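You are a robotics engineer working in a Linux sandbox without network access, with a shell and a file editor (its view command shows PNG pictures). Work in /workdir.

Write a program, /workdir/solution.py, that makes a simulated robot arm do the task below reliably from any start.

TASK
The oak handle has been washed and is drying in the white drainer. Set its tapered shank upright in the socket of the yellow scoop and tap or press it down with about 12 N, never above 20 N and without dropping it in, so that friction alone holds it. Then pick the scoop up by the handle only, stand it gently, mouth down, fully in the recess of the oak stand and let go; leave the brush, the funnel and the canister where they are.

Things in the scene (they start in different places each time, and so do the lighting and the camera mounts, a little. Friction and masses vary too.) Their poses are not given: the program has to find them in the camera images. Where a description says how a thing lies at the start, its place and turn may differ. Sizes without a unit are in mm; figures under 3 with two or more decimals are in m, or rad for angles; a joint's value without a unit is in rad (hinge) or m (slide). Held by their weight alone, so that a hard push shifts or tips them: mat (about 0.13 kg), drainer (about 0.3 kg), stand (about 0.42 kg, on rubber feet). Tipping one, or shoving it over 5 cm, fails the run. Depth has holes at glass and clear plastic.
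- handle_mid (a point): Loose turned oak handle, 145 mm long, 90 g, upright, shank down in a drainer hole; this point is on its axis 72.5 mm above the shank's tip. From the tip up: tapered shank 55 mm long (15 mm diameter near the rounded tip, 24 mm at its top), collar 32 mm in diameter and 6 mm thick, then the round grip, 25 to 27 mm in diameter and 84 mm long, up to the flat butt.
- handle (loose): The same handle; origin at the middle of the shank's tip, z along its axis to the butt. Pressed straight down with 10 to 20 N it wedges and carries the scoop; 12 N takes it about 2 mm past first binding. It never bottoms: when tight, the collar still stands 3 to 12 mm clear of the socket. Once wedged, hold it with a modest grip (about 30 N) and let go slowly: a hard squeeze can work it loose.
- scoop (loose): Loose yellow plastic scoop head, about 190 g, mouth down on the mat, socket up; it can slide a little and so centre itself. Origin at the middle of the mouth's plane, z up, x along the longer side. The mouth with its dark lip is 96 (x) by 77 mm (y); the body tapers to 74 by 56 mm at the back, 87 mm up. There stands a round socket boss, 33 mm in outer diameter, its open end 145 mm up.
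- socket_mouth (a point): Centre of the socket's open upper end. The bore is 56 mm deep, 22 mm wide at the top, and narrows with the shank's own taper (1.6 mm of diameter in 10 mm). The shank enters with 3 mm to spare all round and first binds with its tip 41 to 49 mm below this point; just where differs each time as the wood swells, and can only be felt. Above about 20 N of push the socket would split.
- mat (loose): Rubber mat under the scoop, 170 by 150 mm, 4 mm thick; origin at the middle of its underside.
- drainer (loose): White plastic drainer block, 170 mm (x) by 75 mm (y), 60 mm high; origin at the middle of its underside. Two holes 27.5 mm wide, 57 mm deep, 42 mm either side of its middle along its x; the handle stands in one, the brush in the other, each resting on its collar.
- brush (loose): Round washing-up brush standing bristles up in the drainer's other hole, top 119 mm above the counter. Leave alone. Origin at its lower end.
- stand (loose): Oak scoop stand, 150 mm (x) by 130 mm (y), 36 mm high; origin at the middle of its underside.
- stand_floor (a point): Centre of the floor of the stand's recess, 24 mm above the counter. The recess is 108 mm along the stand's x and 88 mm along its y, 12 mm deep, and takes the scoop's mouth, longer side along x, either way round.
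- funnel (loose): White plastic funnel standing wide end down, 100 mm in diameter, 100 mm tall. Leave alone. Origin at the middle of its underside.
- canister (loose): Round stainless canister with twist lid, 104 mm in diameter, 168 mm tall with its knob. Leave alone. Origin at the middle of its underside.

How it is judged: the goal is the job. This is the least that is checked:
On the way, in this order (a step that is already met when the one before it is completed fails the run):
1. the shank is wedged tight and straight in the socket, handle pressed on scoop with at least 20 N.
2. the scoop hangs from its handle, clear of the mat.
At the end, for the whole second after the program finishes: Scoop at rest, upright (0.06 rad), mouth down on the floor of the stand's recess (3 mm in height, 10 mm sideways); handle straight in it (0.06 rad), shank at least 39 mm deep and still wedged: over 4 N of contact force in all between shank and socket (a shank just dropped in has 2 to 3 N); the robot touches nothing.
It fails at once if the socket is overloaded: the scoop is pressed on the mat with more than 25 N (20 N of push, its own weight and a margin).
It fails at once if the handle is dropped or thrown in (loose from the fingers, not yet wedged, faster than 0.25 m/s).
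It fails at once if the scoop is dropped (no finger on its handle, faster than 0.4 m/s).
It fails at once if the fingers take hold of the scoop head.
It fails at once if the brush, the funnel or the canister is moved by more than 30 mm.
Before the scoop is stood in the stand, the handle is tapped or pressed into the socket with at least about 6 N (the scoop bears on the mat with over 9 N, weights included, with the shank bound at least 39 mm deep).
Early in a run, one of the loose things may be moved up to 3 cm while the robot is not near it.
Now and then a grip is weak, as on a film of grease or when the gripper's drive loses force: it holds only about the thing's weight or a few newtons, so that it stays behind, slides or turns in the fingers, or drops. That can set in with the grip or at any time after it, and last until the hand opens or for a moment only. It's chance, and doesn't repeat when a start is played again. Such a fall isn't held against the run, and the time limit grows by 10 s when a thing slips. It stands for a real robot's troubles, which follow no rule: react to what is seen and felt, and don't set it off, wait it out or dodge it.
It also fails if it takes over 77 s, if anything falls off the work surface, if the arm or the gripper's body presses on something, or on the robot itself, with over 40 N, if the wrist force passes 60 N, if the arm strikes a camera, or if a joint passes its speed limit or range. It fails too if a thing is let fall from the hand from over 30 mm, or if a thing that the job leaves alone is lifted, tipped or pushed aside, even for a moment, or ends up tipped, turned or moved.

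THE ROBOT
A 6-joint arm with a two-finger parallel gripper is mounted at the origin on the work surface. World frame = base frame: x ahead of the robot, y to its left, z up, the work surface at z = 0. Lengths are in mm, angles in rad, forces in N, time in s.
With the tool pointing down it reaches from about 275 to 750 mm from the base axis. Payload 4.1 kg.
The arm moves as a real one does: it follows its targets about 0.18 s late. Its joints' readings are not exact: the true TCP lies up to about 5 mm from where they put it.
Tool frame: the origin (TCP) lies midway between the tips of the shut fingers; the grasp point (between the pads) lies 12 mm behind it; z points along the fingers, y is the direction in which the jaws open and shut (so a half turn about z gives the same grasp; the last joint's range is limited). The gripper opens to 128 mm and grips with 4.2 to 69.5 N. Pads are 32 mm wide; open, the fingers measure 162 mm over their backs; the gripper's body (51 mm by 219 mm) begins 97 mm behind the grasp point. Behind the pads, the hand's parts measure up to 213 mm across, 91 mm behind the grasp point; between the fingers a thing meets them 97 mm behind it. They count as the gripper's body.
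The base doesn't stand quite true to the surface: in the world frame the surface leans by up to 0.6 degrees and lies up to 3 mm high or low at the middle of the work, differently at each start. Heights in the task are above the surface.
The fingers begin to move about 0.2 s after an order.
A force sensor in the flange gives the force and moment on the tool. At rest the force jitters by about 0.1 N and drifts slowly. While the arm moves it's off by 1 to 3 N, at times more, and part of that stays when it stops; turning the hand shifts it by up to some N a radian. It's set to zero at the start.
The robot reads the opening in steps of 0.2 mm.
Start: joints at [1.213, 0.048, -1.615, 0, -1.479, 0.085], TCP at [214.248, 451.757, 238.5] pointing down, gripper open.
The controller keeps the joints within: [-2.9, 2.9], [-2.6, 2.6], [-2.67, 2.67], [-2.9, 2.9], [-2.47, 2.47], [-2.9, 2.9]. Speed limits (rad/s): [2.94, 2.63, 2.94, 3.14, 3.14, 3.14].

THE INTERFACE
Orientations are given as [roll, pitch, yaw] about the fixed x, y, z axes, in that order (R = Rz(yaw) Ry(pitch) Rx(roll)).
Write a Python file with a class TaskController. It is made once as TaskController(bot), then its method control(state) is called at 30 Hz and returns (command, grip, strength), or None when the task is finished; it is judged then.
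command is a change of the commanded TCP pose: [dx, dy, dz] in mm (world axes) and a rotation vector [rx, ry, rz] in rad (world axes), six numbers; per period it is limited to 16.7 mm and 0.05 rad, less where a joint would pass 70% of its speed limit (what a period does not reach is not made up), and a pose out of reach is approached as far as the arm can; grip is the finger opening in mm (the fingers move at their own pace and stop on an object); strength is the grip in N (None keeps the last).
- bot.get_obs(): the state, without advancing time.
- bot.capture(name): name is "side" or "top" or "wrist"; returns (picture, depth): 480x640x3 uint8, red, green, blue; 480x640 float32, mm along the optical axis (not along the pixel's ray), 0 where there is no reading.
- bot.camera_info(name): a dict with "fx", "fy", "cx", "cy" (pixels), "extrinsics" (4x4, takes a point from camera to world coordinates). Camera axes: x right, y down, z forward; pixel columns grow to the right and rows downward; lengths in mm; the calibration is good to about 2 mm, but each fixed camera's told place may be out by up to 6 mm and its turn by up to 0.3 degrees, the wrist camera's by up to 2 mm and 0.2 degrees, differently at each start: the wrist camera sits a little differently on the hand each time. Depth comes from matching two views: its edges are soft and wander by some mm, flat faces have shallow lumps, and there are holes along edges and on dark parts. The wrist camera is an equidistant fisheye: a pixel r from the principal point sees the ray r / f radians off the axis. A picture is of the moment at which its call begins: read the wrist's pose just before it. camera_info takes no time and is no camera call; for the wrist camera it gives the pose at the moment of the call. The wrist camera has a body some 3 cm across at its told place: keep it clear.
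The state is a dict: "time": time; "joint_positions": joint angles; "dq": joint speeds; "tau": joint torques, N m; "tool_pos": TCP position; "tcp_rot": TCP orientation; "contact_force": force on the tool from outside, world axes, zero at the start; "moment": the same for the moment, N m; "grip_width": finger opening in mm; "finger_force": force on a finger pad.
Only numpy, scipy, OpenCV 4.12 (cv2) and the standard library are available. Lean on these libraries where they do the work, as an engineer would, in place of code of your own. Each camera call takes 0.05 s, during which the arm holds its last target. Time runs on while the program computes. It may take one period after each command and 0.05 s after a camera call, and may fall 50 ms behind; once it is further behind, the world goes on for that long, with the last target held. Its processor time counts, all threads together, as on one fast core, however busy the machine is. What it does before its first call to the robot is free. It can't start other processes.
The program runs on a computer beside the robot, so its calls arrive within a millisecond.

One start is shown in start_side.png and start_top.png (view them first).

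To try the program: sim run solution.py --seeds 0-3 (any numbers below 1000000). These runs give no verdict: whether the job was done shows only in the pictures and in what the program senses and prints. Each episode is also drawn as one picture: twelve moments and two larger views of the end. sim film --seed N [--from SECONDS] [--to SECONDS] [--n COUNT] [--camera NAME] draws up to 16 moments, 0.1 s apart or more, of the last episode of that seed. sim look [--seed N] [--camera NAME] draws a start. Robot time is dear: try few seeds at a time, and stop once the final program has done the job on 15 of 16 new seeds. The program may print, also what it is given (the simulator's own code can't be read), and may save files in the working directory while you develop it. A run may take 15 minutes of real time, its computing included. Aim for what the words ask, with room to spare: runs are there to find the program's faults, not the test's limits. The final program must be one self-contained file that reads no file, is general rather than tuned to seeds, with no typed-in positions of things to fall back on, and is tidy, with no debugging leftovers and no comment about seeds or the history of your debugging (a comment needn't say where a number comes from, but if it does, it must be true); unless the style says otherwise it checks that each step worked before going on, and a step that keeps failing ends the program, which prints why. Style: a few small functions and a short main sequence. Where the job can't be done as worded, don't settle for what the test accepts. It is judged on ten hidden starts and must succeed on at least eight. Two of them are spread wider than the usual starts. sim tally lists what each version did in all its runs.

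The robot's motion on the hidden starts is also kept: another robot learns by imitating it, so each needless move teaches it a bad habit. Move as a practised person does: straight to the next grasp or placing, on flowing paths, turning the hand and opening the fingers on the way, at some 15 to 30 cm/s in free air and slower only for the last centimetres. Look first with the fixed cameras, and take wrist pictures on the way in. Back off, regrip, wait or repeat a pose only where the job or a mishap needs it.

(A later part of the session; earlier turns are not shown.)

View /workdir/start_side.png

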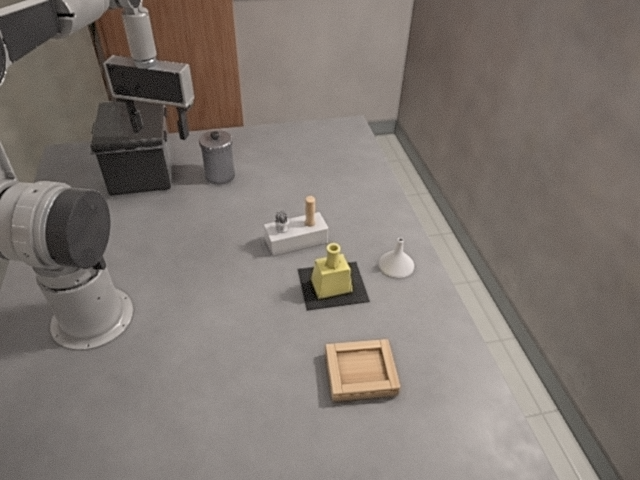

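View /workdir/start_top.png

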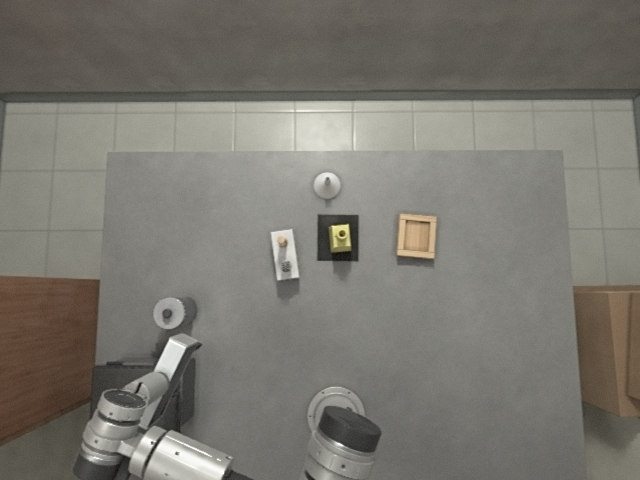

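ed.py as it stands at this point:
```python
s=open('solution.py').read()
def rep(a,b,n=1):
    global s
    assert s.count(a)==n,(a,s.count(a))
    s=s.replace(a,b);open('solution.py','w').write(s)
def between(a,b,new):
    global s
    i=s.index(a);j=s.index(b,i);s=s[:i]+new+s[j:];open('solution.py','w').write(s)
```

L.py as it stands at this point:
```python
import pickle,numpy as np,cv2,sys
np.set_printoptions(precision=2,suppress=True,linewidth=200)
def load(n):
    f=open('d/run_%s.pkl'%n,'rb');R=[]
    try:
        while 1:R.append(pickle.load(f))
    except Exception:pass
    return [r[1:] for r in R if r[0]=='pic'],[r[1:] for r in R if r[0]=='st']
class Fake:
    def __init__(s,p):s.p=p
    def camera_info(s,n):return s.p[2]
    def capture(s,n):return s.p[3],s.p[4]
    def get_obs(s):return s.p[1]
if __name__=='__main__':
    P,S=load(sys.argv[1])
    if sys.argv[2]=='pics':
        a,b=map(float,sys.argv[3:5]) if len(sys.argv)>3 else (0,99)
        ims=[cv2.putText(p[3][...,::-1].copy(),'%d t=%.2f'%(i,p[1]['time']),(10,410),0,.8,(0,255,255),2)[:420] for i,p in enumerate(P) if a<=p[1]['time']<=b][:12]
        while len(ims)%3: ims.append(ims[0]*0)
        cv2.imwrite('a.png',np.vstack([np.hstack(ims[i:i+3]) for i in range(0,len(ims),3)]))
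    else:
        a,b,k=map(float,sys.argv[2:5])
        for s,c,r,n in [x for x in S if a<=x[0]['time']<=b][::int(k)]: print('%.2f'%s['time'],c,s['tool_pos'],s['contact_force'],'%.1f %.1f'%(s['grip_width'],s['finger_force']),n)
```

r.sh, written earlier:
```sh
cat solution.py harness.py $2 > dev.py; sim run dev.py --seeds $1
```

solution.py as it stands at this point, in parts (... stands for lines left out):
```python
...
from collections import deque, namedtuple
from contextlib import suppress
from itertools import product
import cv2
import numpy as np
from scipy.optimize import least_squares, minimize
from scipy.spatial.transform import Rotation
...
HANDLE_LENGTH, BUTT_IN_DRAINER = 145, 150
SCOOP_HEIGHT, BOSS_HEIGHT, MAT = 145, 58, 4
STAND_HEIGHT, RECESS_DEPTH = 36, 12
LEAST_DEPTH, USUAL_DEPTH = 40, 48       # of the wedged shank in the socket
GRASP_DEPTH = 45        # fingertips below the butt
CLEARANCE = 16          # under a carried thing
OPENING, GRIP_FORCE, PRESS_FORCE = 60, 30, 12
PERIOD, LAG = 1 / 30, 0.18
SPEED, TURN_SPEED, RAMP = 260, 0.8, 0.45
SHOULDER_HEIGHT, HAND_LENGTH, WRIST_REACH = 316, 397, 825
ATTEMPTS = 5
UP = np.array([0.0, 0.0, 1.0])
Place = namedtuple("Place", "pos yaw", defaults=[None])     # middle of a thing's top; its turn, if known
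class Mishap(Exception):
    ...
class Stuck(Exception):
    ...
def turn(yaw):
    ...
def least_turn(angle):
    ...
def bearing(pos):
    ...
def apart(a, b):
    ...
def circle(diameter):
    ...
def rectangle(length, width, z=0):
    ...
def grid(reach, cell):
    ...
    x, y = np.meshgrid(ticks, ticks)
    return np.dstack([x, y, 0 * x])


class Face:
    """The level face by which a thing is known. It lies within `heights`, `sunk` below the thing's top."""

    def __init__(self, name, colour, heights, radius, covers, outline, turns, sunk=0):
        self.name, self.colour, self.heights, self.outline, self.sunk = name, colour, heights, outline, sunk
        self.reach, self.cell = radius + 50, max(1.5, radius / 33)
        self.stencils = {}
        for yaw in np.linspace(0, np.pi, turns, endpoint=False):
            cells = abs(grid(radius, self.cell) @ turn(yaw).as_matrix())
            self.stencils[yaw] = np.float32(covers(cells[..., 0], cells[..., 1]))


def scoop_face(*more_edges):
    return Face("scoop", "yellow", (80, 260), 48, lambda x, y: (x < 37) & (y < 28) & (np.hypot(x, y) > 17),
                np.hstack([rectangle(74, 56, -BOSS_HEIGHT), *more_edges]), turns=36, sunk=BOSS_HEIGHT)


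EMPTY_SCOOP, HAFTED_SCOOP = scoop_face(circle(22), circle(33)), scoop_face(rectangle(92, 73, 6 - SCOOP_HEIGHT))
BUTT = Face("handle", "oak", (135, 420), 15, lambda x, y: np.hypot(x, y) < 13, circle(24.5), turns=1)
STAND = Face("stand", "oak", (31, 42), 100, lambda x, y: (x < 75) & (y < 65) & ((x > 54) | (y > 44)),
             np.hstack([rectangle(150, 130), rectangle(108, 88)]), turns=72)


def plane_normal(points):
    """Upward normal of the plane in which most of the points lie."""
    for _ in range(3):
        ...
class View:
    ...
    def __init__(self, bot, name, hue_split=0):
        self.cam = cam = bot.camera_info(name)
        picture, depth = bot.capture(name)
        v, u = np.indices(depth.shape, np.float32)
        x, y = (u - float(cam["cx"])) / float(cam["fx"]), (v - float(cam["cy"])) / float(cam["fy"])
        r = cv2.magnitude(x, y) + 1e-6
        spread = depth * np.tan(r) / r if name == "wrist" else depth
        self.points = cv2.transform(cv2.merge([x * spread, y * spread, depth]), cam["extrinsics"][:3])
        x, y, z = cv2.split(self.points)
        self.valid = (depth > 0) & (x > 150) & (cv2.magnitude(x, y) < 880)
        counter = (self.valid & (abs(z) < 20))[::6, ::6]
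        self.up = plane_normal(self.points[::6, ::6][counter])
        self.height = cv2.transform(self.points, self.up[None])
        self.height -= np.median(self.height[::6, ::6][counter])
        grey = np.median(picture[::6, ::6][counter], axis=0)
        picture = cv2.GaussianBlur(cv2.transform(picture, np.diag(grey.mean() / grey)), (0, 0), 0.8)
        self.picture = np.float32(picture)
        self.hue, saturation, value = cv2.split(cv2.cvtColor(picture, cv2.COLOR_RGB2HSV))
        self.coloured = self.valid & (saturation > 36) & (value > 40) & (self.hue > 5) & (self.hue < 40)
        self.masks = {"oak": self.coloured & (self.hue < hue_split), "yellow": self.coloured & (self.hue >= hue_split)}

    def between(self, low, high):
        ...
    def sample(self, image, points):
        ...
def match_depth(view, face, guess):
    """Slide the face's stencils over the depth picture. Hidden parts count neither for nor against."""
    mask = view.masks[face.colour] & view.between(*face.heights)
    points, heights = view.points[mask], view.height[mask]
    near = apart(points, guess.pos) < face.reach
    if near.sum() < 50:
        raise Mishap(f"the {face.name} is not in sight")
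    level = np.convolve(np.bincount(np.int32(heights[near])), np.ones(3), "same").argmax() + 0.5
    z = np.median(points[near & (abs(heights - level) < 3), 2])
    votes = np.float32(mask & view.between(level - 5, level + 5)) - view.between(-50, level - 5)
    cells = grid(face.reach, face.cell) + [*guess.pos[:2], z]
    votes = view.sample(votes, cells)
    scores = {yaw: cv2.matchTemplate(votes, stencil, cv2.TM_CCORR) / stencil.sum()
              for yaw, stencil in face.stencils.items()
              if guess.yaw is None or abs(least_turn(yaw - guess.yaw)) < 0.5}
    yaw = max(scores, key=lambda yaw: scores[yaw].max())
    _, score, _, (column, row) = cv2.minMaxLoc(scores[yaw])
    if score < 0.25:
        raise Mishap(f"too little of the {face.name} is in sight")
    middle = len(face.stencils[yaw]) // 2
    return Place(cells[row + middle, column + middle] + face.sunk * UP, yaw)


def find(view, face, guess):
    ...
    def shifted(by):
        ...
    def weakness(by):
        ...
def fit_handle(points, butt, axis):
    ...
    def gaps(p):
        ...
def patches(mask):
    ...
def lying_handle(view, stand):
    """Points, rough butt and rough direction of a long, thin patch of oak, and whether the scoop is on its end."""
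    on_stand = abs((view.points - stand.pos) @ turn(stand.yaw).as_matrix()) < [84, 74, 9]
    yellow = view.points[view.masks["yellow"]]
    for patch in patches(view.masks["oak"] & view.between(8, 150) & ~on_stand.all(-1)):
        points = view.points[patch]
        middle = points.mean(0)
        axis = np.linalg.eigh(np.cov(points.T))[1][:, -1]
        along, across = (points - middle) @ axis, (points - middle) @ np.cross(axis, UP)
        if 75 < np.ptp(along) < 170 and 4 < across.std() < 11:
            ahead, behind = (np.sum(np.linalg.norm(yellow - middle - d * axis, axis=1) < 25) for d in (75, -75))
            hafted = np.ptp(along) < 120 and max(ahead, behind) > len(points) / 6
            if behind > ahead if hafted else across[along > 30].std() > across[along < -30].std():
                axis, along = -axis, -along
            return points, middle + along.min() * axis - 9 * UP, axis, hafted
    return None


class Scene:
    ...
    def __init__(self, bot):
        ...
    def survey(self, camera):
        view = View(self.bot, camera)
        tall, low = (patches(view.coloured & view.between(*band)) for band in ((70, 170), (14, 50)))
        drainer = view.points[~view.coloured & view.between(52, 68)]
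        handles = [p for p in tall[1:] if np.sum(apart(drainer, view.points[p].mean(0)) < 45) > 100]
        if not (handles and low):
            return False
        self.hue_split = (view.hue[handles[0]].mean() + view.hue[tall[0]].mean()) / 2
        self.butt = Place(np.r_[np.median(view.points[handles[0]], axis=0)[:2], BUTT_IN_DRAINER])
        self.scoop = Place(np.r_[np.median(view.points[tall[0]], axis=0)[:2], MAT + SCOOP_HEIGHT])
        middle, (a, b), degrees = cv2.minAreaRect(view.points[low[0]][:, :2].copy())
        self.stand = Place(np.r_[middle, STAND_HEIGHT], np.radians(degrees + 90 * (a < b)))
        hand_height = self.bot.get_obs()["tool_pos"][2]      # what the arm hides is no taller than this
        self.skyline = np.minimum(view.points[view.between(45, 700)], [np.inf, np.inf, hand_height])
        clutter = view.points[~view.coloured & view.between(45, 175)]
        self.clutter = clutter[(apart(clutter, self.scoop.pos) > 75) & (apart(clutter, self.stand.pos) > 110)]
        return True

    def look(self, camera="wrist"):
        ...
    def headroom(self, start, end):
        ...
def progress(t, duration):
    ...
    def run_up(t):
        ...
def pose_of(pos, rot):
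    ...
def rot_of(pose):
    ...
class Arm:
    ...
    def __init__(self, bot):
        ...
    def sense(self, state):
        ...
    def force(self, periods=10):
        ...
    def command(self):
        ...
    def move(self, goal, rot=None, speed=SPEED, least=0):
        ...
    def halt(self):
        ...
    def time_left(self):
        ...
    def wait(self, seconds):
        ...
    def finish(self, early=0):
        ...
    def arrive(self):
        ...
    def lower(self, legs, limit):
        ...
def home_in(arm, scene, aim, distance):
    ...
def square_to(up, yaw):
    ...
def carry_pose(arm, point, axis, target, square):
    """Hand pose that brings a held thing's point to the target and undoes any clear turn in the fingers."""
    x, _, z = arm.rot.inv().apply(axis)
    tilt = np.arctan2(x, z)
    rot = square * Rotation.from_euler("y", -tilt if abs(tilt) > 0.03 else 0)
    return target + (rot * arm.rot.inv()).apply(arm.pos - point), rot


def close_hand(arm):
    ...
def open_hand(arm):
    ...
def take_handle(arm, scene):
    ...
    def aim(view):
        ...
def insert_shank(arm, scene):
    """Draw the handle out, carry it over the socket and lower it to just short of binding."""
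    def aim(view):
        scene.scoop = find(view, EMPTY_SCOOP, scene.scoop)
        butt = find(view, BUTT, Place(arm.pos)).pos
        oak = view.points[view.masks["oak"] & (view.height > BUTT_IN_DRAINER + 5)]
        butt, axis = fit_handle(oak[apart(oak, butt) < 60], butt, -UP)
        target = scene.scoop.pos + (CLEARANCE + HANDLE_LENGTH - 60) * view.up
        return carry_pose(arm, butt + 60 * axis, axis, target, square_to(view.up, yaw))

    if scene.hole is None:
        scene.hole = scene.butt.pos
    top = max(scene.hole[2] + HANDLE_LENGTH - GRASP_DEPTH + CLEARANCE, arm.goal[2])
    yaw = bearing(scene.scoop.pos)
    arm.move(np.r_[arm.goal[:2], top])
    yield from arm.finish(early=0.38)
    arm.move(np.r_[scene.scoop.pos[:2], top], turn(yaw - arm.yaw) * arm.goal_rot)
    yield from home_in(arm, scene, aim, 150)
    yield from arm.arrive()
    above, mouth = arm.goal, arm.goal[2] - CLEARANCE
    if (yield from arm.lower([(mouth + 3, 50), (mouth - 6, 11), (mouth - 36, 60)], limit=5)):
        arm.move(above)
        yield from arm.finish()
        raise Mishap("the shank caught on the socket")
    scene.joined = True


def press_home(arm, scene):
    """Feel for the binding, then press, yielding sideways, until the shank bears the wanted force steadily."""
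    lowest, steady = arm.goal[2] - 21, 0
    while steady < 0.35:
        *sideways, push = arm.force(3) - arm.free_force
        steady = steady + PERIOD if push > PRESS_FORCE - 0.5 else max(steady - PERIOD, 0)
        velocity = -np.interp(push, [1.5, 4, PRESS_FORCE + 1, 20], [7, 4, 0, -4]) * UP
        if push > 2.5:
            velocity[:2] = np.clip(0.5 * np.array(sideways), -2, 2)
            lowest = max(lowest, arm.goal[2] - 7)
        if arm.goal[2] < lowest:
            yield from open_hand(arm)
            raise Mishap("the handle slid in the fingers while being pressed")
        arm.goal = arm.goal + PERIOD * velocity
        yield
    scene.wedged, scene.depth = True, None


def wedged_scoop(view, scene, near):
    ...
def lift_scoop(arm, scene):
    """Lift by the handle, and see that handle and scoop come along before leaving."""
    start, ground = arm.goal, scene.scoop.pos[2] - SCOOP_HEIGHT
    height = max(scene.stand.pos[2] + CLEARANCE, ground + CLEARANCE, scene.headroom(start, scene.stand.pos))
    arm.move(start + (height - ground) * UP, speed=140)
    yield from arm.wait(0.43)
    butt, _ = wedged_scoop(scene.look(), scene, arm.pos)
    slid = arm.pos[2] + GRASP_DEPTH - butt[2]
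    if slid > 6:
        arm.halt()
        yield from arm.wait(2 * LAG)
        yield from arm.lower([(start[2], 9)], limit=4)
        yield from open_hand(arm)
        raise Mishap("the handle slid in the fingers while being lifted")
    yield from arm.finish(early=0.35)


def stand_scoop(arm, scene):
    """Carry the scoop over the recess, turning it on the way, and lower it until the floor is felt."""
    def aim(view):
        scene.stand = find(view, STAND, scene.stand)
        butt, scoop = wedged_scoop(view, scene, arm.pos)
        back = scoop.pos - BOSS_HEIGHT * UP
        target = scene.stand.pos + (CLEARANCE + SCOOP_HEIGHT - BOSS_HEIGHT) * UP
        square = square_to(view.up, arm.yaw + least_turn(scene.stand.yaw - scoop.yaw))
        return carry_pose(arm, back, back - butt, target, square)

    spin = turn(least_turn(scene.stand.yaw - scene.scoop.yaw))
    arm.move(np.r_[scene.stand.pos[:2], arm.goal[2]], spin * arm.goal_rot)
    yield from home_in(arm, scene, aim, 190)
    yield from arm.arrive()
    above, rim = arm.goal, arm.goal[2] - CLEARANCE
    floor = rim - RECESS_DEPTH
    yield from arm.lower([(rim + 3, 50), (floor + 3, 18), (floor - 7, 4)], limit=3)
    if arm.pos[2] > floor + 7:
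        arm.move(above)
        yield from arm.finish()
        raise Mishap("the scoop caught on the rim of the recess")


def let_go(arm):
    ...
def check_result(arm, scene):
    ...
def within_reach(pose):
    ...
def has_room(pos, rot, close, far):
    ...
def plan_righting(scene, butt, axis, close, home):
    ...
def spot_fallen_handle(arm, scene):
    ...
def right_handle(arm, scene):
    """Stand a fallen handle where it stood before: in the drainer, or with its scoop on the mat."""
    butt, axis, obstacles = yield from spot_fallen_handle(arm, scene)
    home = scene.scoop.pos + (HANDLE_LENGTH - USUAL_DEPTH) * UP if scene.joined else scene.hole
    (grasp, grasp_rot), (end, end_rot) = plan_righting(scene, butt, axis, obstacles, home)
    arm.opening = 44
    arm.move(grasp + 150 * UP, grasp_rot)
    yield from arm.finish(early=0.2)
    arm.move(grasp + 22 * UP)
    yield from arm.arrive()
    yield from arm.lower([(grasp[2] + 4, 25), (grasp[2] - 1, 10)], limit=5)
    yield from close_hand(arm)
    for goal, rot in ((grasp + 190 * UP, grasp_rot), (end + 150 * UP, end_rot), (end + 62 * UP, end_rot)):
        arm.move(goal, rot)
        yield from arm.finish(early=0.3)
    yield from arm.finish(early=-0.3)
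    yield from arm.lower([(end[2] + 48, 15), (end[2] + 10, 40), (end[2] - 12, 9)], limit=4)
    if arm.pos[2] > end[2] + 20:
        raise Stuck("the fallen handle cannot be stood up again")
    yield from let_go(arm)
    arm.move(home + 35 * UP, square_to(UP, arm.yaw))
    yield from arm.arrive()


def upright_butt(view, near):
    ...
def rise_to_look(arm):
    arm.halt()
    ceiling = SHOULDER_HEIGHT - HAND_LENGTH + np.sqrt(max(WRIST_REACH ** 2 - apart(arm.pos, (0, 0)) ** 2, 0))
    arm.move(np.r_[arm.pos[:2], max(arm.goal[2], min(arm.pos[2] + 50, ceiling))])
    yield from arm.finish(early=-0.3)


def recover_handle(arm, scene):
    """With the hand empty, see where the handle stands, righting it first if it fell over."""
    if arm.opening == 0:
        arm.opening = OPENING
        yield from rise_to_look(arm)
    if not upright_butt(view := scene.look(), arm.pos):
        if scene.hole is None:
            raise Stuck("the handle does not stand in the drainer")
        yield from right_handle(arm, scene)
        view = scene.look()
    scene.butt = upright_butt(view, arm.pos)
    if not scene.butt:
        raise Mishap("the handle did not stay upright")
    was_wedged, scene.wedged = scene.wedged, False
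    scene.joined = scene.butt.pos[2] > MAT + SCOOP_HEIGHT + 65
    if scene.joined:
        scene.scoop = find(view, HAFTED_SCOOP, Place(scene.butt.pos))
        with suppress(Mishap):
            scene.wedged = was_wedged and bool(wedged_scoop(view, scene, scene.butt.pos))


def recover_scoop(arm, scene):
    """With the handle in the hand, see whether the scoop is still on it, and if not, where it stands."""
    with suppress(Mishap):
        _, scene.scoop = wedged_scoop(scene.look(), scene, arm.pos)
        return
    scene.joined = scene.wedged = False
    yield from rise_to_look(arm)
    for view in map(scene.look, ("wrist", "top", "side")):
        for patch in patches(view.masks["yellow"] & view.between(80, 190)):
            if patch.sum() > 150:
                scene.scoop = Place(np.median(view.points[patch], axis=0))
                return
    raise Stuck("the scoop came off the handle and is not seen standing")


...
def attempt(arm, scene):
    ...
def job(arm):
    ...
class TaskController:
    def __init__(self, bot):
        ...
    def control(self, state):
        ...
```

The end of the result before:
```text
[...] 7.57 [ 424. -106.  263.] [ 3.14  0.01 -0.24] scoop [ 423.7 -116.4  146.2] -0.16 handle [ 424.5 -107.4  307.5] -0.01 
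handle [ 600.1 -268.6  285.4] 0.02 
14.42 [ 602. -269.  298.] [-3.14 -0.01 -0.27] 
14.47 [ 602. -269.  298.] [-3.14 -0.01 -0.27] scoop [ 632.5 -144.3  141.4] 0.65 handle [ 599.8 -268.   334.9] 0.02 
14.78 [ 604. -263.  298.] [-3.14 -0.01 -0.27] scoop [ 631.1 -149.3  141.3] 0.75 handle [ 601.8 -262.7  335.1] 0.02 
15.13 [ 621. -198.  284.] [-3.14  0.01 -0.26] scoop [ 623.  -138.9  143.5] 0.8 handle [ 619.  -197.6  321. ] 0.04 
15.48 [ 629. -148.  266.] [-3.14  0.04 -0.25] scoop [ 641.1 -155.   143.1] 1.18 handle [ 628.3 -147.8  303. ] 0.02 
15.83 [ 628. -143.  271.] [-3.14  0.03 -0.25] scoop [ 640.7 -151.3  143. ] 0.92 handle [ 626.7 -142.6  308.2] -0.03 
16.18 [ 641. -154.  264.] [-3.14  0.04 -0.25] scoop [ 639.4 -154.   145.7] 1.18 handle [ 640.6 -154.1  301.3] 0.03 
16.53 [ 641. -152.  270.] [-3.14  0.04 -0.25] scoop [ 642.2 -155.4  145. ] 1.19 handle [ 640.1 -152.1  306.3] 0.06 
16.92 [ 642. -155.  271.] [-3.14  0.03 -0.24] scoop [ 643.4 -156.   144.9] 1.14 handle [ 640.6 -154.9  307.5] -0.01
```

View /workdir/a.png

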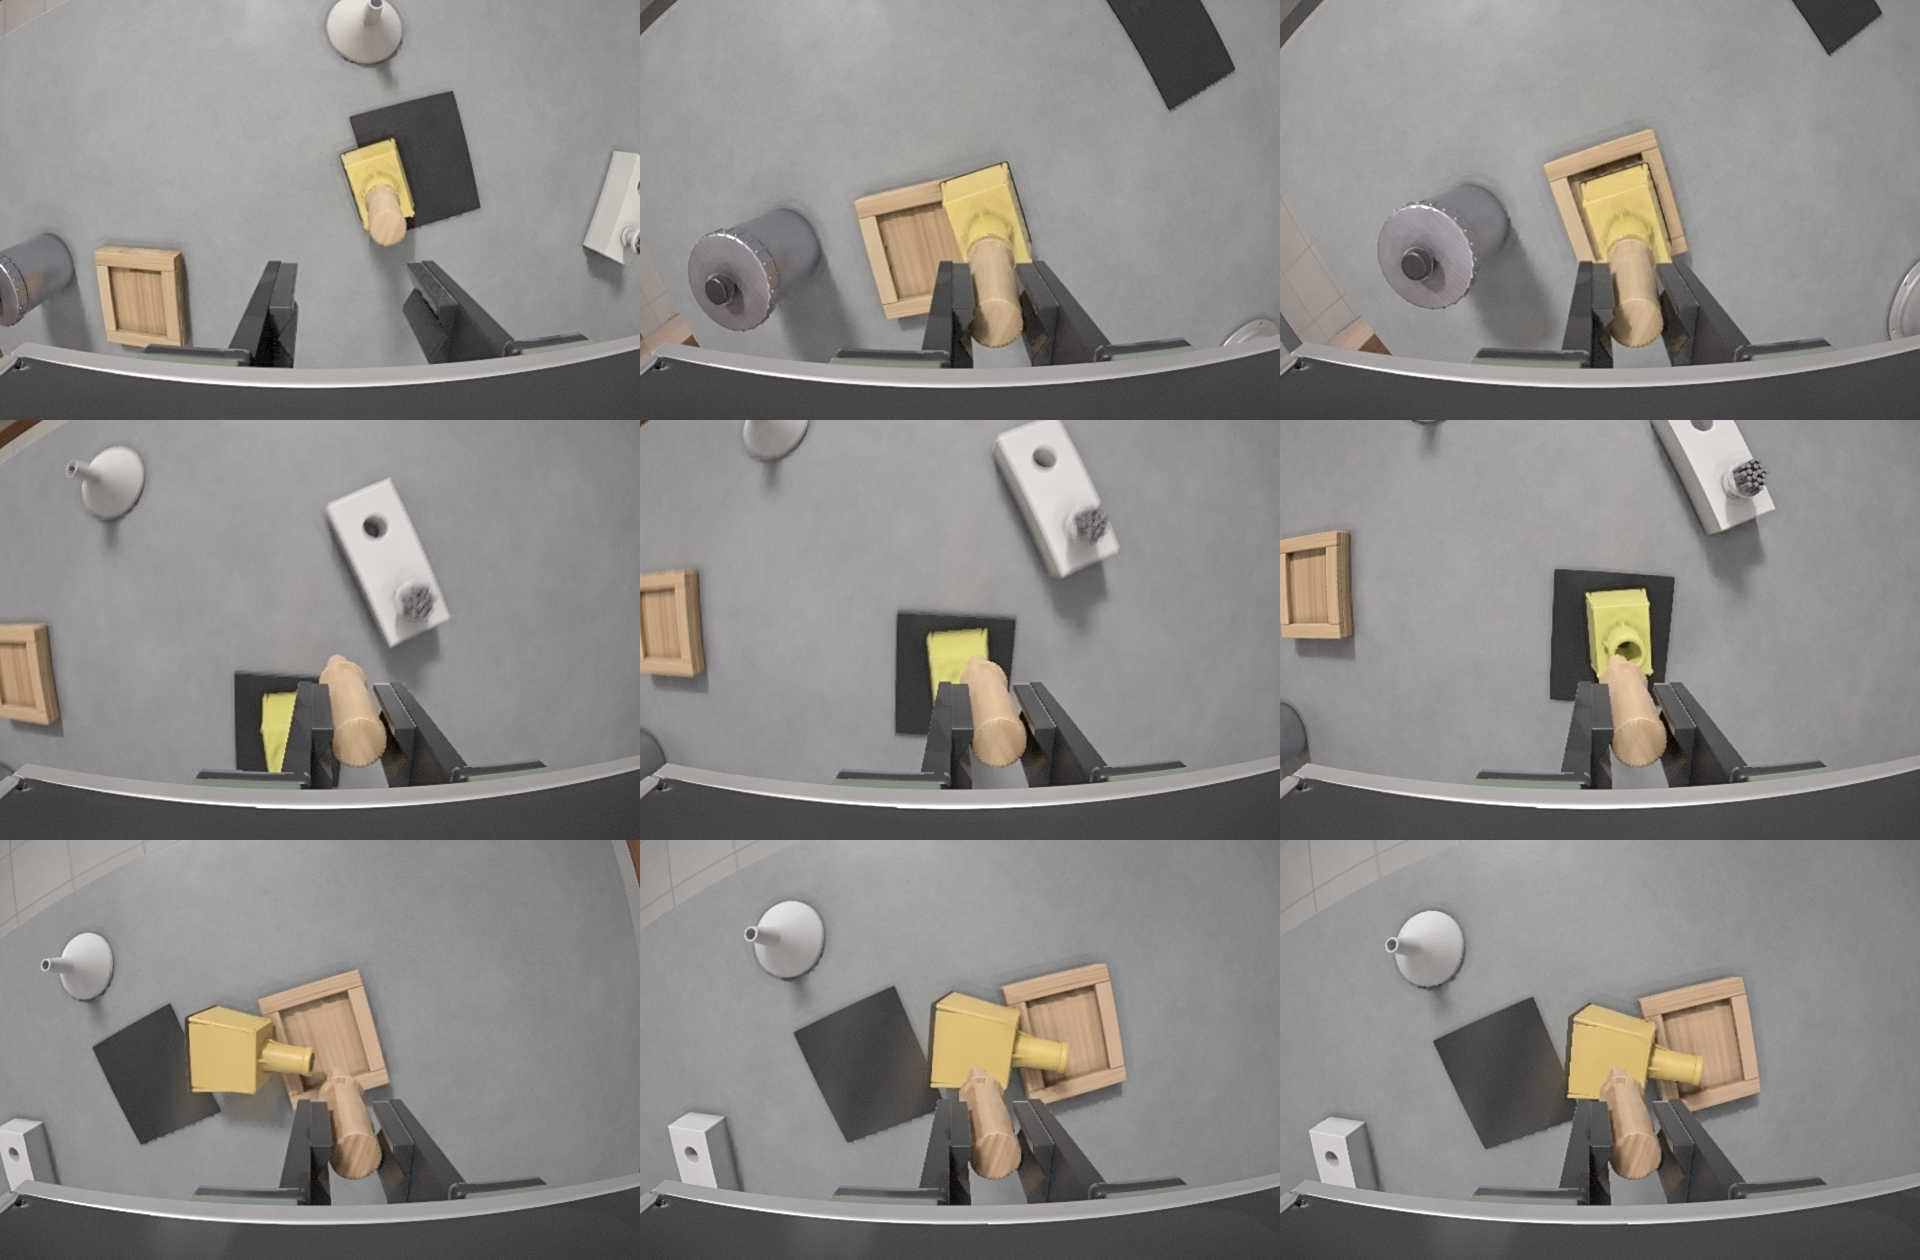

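```bash
cd /workdir; python3 - <<'E'
from ed import *
between("    x, _, z = arm.rot.inv()","    return target + (rot",'''    x, y, z = arm.rot.inv().apply(axis)
    tilt = np.arctan2([-y, x, 0], z)
    rot = square * Rotation.from_rotvec(-tilt * (abs(tilt) > [0.05, 0.03, 0]))
''')
between("    if (yield from arm.lower([(mouth + 3","def press_home",'''    if (yield from arm.lower([(mouth + 3, 50), (mouth - 6, 11)], limit=5)):
        arm.move(above)
        yield from arm.finish()
        raise Mishap("the shank caught on the rim of the socket")
    scene.joined = True
    depth = scene.scoop.pos[2] + HANDLE_LENGTH - find(scene.look(), BUTT, Place(arm.pos)).pos[2]
    yield from arm.lower([(arm.pos[2] + depth - 37, 60)], limit=5)


''')
rep("push > PRESS_FORCE - 0.5","push > PRESS_FORCE - 0.8")
rep("PRESS_FORCE + 1, 20]","PRESS_FORCE + 0.6, 20]")
rep('''    yield from arm.lower([(end[2] + 48, 15), (end[2] + 10, 40), (end[2] - 12, 9)], limit=4)
    if arm.pos[2] > end[2] + 20:''','''    touched = yield from arm.lower([(end[2] + 48, 15), (end[2] + 10, 40), (end[2] - 16, 9)], limit=4)
    if arm.pos[2] > end[2] + 20 or scene.joined and not touched:''')
rep("            if patch.sum() > 150:","            if patch.sum() > 150 and np.percentile(view.height[patch], 95) > SCOOP_HEIGHT - 22:")
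rep('''    scene.butt = upright_butt(view, arm.pos)
    if not scene.butt:
        raise Mishap("the handle did not stay upright")
''','''    scene.butt = upright_butt(view, arm.pos)
    if not scene.butt:
        raise Mishap("the handle did not stay upright")
''')
rep('''        yield from rise_to_look(arm)
    if not upright_butt''','''        yield from rise_to_look(arm)
        yield from let_settle(arm, scene)
    if not upright_butt''')
rep('''def recover_handle''','''def let_settle(arm, scene):
    """Watch a dropped handle that still stands until it stops rocking."""
    seen, deadline = [], arm.time + 8
    while arm.time < deadline and (butt := upright_butt(scene.look(), arm.pos)):
        seen.append(butt.pos)
        in_drainer = butt.pos[2] < BUTT_IN_DRAINER + 20
        if in_drainer or len(seen) > 2 and np.ptp(seen[-3:], axis=0).max() < 3:
            return
        yield from arm.wait(0.12)


def recover_handle''')
rep('''        _, scene.scoop = wedged_scoop(scene.look(), scene, arm.pos)
''','''        wedged_scoop(scene.look(), scene, arm.pos)
''')
rep('''    spin = turn(least_turn(scene.stand.yaw - scene.scoop.yaw))
    arm.move(np.r_[scene.stand.pos[:2], arm.goal[2]], spin * arm.goal_rot)
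''','''    arm.move(np.r_[scene.stand.pos[:2], arm.goal[2]], turn(least_turn(scene.stand.yaw - scoop_yaw)) * arm.goal_rot)
''')
rep("def stand_scoop(arm, scene):","def stand_scoop(arm, scene, scoop_yaw):")
E
python3 - <<'E'
# simpler: keep scene.scoop current, and judge sliding against the grasp as last seen
from ed import *
rep("def stand_scoop(arm, scene, scoop_yaw):","def stand_scoop(arm, scene):")
rep('''    arm.move(np.r_[scene.stand.pos[:2], arm.goal[2]], turn(least_turn(scene.stand.yaw - scoop_yaw)) * arm.goal_rot)
''','''    spin = turn(least_turn(scene.stand.yaw - scene.scoop.yaw))
    arm.move(np.r_[scene.stand.pos[:2], arm.goal[2]], spin * arm.goal_rot)
''')
rep('''        wedged_scoop(scene.look(), scene, arm.pos)
        return''','''        _, scene.scoop = wedged_scoop(scene.look(), scene, arm.pos)
        return''')
rep('''    """With the handle in the hand, see whether the scoop is still on it, and if not, where it stands."""
''','''    """With the handle in the hand, see whether the scoop is still on it, and if not, where it stands."""
    yield from arm.finish(early=-LAG)
''')
rep('''    slid = arm.pos[2] + GRASP_DEPTH - butt[2]
    if slid > 6:''','''    was_standing = ground < scene.stand.pos[2] + 5
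    if was_standing and butt[2] - arm.pos[2] < GRASP_DEPTH - 7:''')
E
cat solution.py - > pr.py <<'E'
class TaskController:
    def __init__(s,b): s.b=b
    def control(s,st):
        np.set_printoptions(precision=0,suppress=True)
        sc=Scene(s.b);t=s.b.get_obs()['time'];v=sc.look('top');o=[]
        for p,r,b in((sc.butt,20,(70,170)),(sc.stand,60,(14,50)),(sc.scoop,40,(70,170))):
            m=v.coloured&v.between(*b)&(apart(v.points,p.pos)<r);o.append('%s n%d h%.1f'%(p.pos[:2],m.sum(),v.hue[m].mean()))
        print('R %.2f'%t,*o,'yaw %.2f'%least_turn(sc.stand.yaw),'head %.0f'%sc.headroom(sc.scoop.pos,sc.stand.pos))
E
sim run pr.py --seeds 100-139 | grep -E '^ +R|rror|Stuck'
```

```text
    R 0.05 [ 519. -342.] n59 h17.6 [526. 297.] n889 h16.7 [571.  32.] n324 h27.6 yaw 0.32 head 0
    R 0.05 [532. 342.] n65 h15.3 [ 618. -336.] n919 h14.8 [439.  -9.] n332 h22.9 yaw -0.12 head 0
    R 0.05 [ 482. -207.] n64 h14.9 [457. 323.] n916 h14.8 [525. -43.] n270 h25.8 yaw 0.05 head 0
    R 0.05 [452. 169.] n56 h18.6 [ 423. -195.] n932 h17.5 [613. -95.] n328 h25.7 yaw 0.14 head 0
    R 0.05 [ 518. -171.] n71 h18.1 [392. 262.] n977 h17.2 [479.  86.] n275 h26.4 yaw -0.07 head 0
    R 0.05 [ 611. -272.] n78 h13.5 [440. 306.] n940 h12.9 [489. -43.] n306 h22.6 yaw 0.03 head 0
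    R 0.05 [549. 266.] n58 h15.4 [ 472. -294.] n881 h14.2 [528. -50.] n333 h22.9 yaw -0.25 head 0
    R 0.05 [ 519. -196.] n74 h15.9 [497. 234.] n903 h14.8 [683.  -7.] n294 h24.0 yaw 0.40 head 0
    R 0.05 [ 612. -178.] n72 h17.8 [399. 200.] n975 h16.7 [546. -11.] n330 h25.7 yaw 0.29 head 0
    R 0.05 [385. 364.] n84 h16.0 [ 404. -201.] n949 h16.5 [493.  61.] n265 h24.4 yaw -0.00 head 0
    R 0.05 [403. 330.] n59 h14.7 [ 650. -263.] n883 h15.0 [477.  57.] n335 h23.1 yaw 0.15 head 0
    R 0.05 [ 435. -354.] n96 h13.4 [616. 177.] n898 h13.9 [572.  -3.] n280 h20.2 yaw 0.36 head 0
    R 0.05 [ 389. -329.] n105 h13.6 [585. 422.] n898 h12.8 [468.  63.] n305 h22.9 yaw -0.24 head 0
    R 0.05 [ 636. -194.] n29 h15.4 [433. 299.] n931 h15.3 [555. 111.] n301 h22.1 yaw -0.25 head 0
    R 0.05 [449. 381.] n84 h14.0 [ 425. -456.] n958 h14.5 [464.  63.] n330 h26.4 yaw 0.01 head 0
    R 0.05 [460. 239.] n58 h15.4 [ 451. -333.] n945 h15.3 [594. -65.] n320 h23.2 yaw -0.07 head 0
    R 0.05 [ 574. -188.] n43 h13.8 [517. 237.] n959 h14.2 [432.   5.] n332 h20.5 yaw -0.02 head 0
    R 0.05 [ 404. -195.] n75 h13.4 [464. 244.] n950 h13.5 [624. 107.] n311 h21.3 yaw -0.10 head 0
    R 0.05 [553. 348.] n74 h14.7 [ 457. -161.] n931 h13.3 [601.  44.] n311 h18.7 yaw 0.34 head 0
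    R 0.05 [ 628. -251.] n77 h12.5 [566. 189.] n939 h13.9 [438. -26.] n345 h23.0 yaw -0.39 head 0
    R 0.05 [ 576. -396.] n75 h15.2 [568. 311.] n913 h16.6 [465. -92.] n339 h22.1 yaw -0.11 head 0
    R 0.05 [ 495. -202.] n47 h13.0 [467. 325.] n921 h13.3 [512.  96.] n310 h24.9 yaw -0.12 head 0
    R 0.05 [ 543. -304.] n70 h13.4 [430. 362.] n900 h13.9 [476. -79.] n298 h21.7 yaw -0.37 head 0
    R 0.05 [476. 395.] n81 h14.3 [ 563. -393.] n896 h15.3 [503.  48.] n299 h22.7 yaw -0.18 head 0
    R 0.05 [625. 264.] n75 h13.1 [ 444. -346.] n950 h14.1 [535.   8.] n302 h25.0 yaw 0.04 head 0
    R 0.05 [ 514. -326.] n49 h10.9 [376. 366.] n941 h12.0 [559.   6.] n270 h22.8 yaw 0.25 head 0
    R 0.05 [ 504. -232.] n62 h14.8 [503. 180.] n912 h15.2 [602. -48.] n313 h20.0 yaw 0.35 head 0
    R 0.05 [ 558. -299.] n66 h12.8 [491. 397.] n943 h13.3 [547. -67.] n324 h20.7 yaw 0.20 head 0
    R 0.05 [447. 272.] n52 h15.6 [ 462. -393.] n902 h15.5 [523. 121.] n296 h21.2 yaw 0.29 head 0
    R 0.05 [594. 262.] n49 h19.8 [ 422. -254.] n958 h17.3 [612.  53.] n280 h21.2 yaw -0.13 head 0
    R 0.05 [595. 278.] n57 h15.3 [ 469. -251.] n921 h15.0 [637.  52.] n294 h26.8 yaw 0.03 head 0
    R 0.05 [ 541. -352.] n78 h14.2 [419. 272.] n936 h13.4 [558.  35.] n324 h24.9 yaw 0.08 head 0
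    R 0.05 [578. 293.] n69 h19.4 [ 535. -315.] n938 h18.2 [538.  29.] n337 h28.1 yaw 0.36 head 0
    R 0.05 [ 581. -332.] n75 h15.3 [484. 245.] n899 h15.6 [495. -44.] n324 h22.9 yaw 0.29 head 0
    R 0.05 [456. 326.] n51 h14.3 [ 463. -269.] n916 h14.1 [560.  67.] n326 h22.0 yaw 0.12 head 0
    R 0.05 [ 459. -303.] n71 h13.9 [516. 165.] n918 h14.4 [581. -17.] n262 h24.1 yaw -0.01 head 0
    R 0.05 [ 469. -256.] n46 h14.9 [499. 407.] n935 h15.2 [437. 109.] n337 h21.9 yaw -0.24 head 0
    R 0.05 [ 397. -421.] n93 h13.9 [412. 243.] n920 h13.9 [510. -71.] n330 h23.7 yaw -0.12 head 0
    R 0.05 [ 538. -237.] n46 h17.1 [536. 271.] n907 h16.5 [586.  80.] n305 h21.4 yaw -0.26 head 0
    R 0.05 [ 559. -199.] n60 h15.1 [527. 373.] n913 h14.6 [608.  14.] n316 h22.3 yaw -0.20 head 0
```

```bash
cd /workdir; python3 - <<'E'
from ed import *
rep("name, colour, heights, radius","name, heights, radius")
rep("self.name, self.colour, self.heights, self.outline, self.sunk = name, colour, heights, outline, sunk","self.name, self.heights, self.outline, self.sunk = name, heights, outline, sunk")
rep('"scoop", "yellow", (80, 260)','"scoop", (80, 220)')
rep('"handle", "oak",','"handle",');rep('"stand", "oak",','"stand",')
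rep("view.masks[face.colour]","view.coloured")
rep('''    level = np.convolve(np.bincount(np.int32(heights[near])), np.ones(3), "same").argmax() + 0.5
''','''    counts = np.bincount(np.int32(heights[near]), np.exp(heights[near] / 100))     # of two faces, favour the upper
    level = np.convolve(counts, np.ones(3), "same").argmax() + 0.5
''')
rep('''        oak = view.points[view.masks["oak"] & (view.height > BUTT_IN_DRAINER + 5)]
''','''        oak = view.points[view.coloured & (view.points[..., 2] > scene.scoop.pos[2] + 6)]
''')
rep('''self.masks = {"oak": self.coloured & (self.hue < hue_split), "yellow": self.coloured & (self.hue >= hue_split)}''','''self.oak, self.yellow = self.coloured & (self.hue < hue_split), self.coloured & (self.hue >= hue_split)''')
import ed
ed.s=ed.s.replace('view.masks["oak"]','view.oak').replace('view.masks["yellow"]','view.yellow')
rep("self.hue_split = (view.hue[handles[0]].mean() + view.hue[tall[0]].mean()) / 2","self.hue_split = np.average([view.hue[p[0]].mean() for p in (handles, low, tall)], weights=[1, 1, 2])")
E
cat > t8.py <<'E'
from L import *
import glob
from solution import *
for f in sorted(glob.glob('d/run_*')):
    P,S=load(f[6:-4]);sc=Scene(Fake(P[0]));o=[]
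    for i in (0,1,2,4):
        v=View(Fake(P[i]),P[i][0],sc.hue_split);h=cv2.cvtColor(v.picture.astype('u1'),cv2.COLOR_RGB2HSV)
        if i<2:
            m=v.between(55,65)&(apart(v.points,sc.butt.pos)<100);o.append('dr%s'%np.median(h[m],0)[:2])
        if i:
            try:b=find(v,BUTT,sc.butt if i<3 else Place(P[i][1]['tool_pos'])).pos
            except Mishap: continue
            m=v.valid&(np.linalg.norm(v.points-b,axis=-1)<10);o.append('butt%s'%np.percentile(h[m],25,axis=0)[1:])
    print(f,*o)
E
python3 t8.py; sh r.sh 113,118,129,116
```

```text
d/run_46420.pkl dr[26. 10.] dr[30.  9.] butt[ 86. 179.] butt[ 88. 167.] butt[ 90. 159.]
d/run_47940.pkl dr[16.  9.] dr[18.  6.] butt[ 63. 207.] butt[ 67. 195.] butt[72. 98.]
d/run_49025.pkl dr[10. 12.] dr[ 9. 11.] butt[ 79. 192.] butt[ 79. 188.] butt[ 82. 151.]
d/run_51007.pkl dr[4. 8.] dr[5. 9.] butt[ 74. 192.] butt[ 74. 197.] butt[78.   89.75]
d/run_51123.pkl dr[165.   9.] dr[167.   9.] butt[ 57. 213.] butt[ 66. 202.] butt[ 75. 116.]
d/run_52357.pkl dr[18. 10.] dr[20.  8.] butt[ 81. 197.] butt[ 81. 186.]
d/run_52544.pkl dr[8. 8.] dr[ 9. 10.] butt[ 85. 191.] butt[ 86. 177.] butt[ 89. 172.]
d/run_56697.pkl dr[21.  9.] dr[23. 11.] butt[ 76. 217.] butt[ 75. 207.] butt[ 76. 180.]
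d/run_57240.pkl dr[ 9. 12.] dr[13. 13.] butt[ 77. 196.] butt[ 77. 191.] butt[ 78. 177.]
d/run_59574.pkl dr[15.  9.] dr[17. 10.] butt[ 72. 203.] butt[ 72. 202.] butt[ 75. 106.]
d/run_60316.pkl dr[155.   8.] dr[159.  10.] butt[ 67. 195.] butt[ 67. 189.]
d/run_60807.pkl dr[6. 7.] dr[8. 8.] butt[ 71. 216.] butt[ 77. 201.]
d/run_63613.pkl dr[27. 15.] dr[25. 16.] butt[ 76. 208.] butt[ 78. 186.] butt[ 79. 173.]
d/run_64461.pkl dr[14.  8.] dr[13. 11.] butt[ 87. 176.] butt[ 86.25 174.  ]
d/run_66943.pkl dr[23.  7.] dr[24.  8.] butt[ 63. 220.] butt[ 70. 194.] butt[ 72. 158.]
d/run_67895.pkl dr[24. 11.] dr[23. 12.] butt[ 76. 172.] butt[ 77. 164.] butt[ 78. 156.]
d/run_68536.pkl dr[44. 13.] dr[48. 13.] butt[ 59. 222.] butt[ 64. 218.] butt[ 79. 114.]
d/run_72815.pkl dr[45.  2.] dr[45.  1.] butt[ 53. 209.] butt[ 59. 190.]
d/run_74387.pkl dr[15.  5.] dr[15.  6.] butt[ 77. 209.] butt[ 78. 207.] butt[ 80.  192.5]
d/run_75350.pkl dr[18.  9.] dr[20.  8.] butt[ 74. 215.] butt[ 76. 204.] butt[ 78. 185.]
d/run_77416.pkl dr[18. 22.] dr[18. 23.] butt[ 81. 196.] butt[ 75. 186.] butt[ 85. 169.]
d/run_78937.pkl dr[13. 11.] dr[13. 13.] butt[ 77. 194.] butt[ 78. 186.] butt[ 76. 179.]
d/run_81393.pkl dr[12. 11.] dr[13. 10.] butt[ 69. 208.] butt[ 76. 198.]
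d/run_85314.pkl dr[20.  5.] dr[10.  4.] butt[ 76. 202.] butt[ 76. 195.] butt[ 78. 179.]
d/run_90515.pkl dr[0. 2.] dr[0. 1.] butt[ 77. 169.] butt[ 77. 161.] butt[ 78. 160.]
d/run_93791.pkl dr[30.  8.] dr[35.  8.] butt[ 75. 195.] butt[ 76. 180.] butt[ 79.   171.75]
seed 113: ran (17.16 s, 0.06 s of it while the program computed)
   {'wrist_N': 12.15, 'joint_speed': 0.35}
    d/run_61505.pkl
    END off [0.65 1.16] height 0.5 depth 45.2 butt [0.42 1.11]
    Done: the scoop stands in the recess with its handle wedged.
     take_h 4.7 | insert 8.8 | press 10.9 peak 13.3 lat [-0.5 -0.7] | lift_s 11.4 | stand 14.3 peak 6.9 | let_go 15.7 |  15.8 pics 10 
seed 118: ran (17.06 s, 0.06 s of it while the program computed)
   {'wrist_N': 12.88, 'joint_speed': 0.21}
    d/run_65739.pkl
    END off [-0.25 -0.3 ] height 0.2 depth 50.6 butt [ 1.92 -0.26]
    Done: the scoop stands in the recess with its handle wedged.
     take_h 3.1 | insert 7.2 | press 10.2 peak 13.8 lat [-0.4  0.9] | lift_s 10.6 | stand 14.2 peak 6.1 | let_go 15.6 |  15.7 pics 10 
seed 129: ran (16.49 s, 0.06 s of it while the program computed)
   {'wrist_N': 14.29, 'joint_speed': 0.2}
    d/run_63048.pkl
    END off [-0.42 -0.89] height 0.8 depth 49.2 butt [-0.06  0.34]
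    Done: the scoop stands in the recess with its handle wedged.
     take_h 3.4 | insert 7.0 | press 9.5 peak 15.4 lat [-1.   2.2] | lift_s 10.0 | stand 13.7 peak 6.1 | let_go 15.1 |  15.1 pics 10 
seed 116: ran (16.69 s, 0.06 s of it while the program computed)
   {'wrist_N': 14.12, 'joint_speed': 0.24}
    d/run_74968.pkl
    END off [0.79 3.02] height 0.9 depth 44.0 butt [-1.83  0.79]
    Done: the scoop stands in the recess with its handle wedged.
4 run
     take_h 4.5 | insert 8.4 | press 10.5 peak 15.3 lat [1.2 0.1] | lift_s 11.0 | stand 13.8 peak 5.5 | let_go 15.2 |  15.3 pics 10
```

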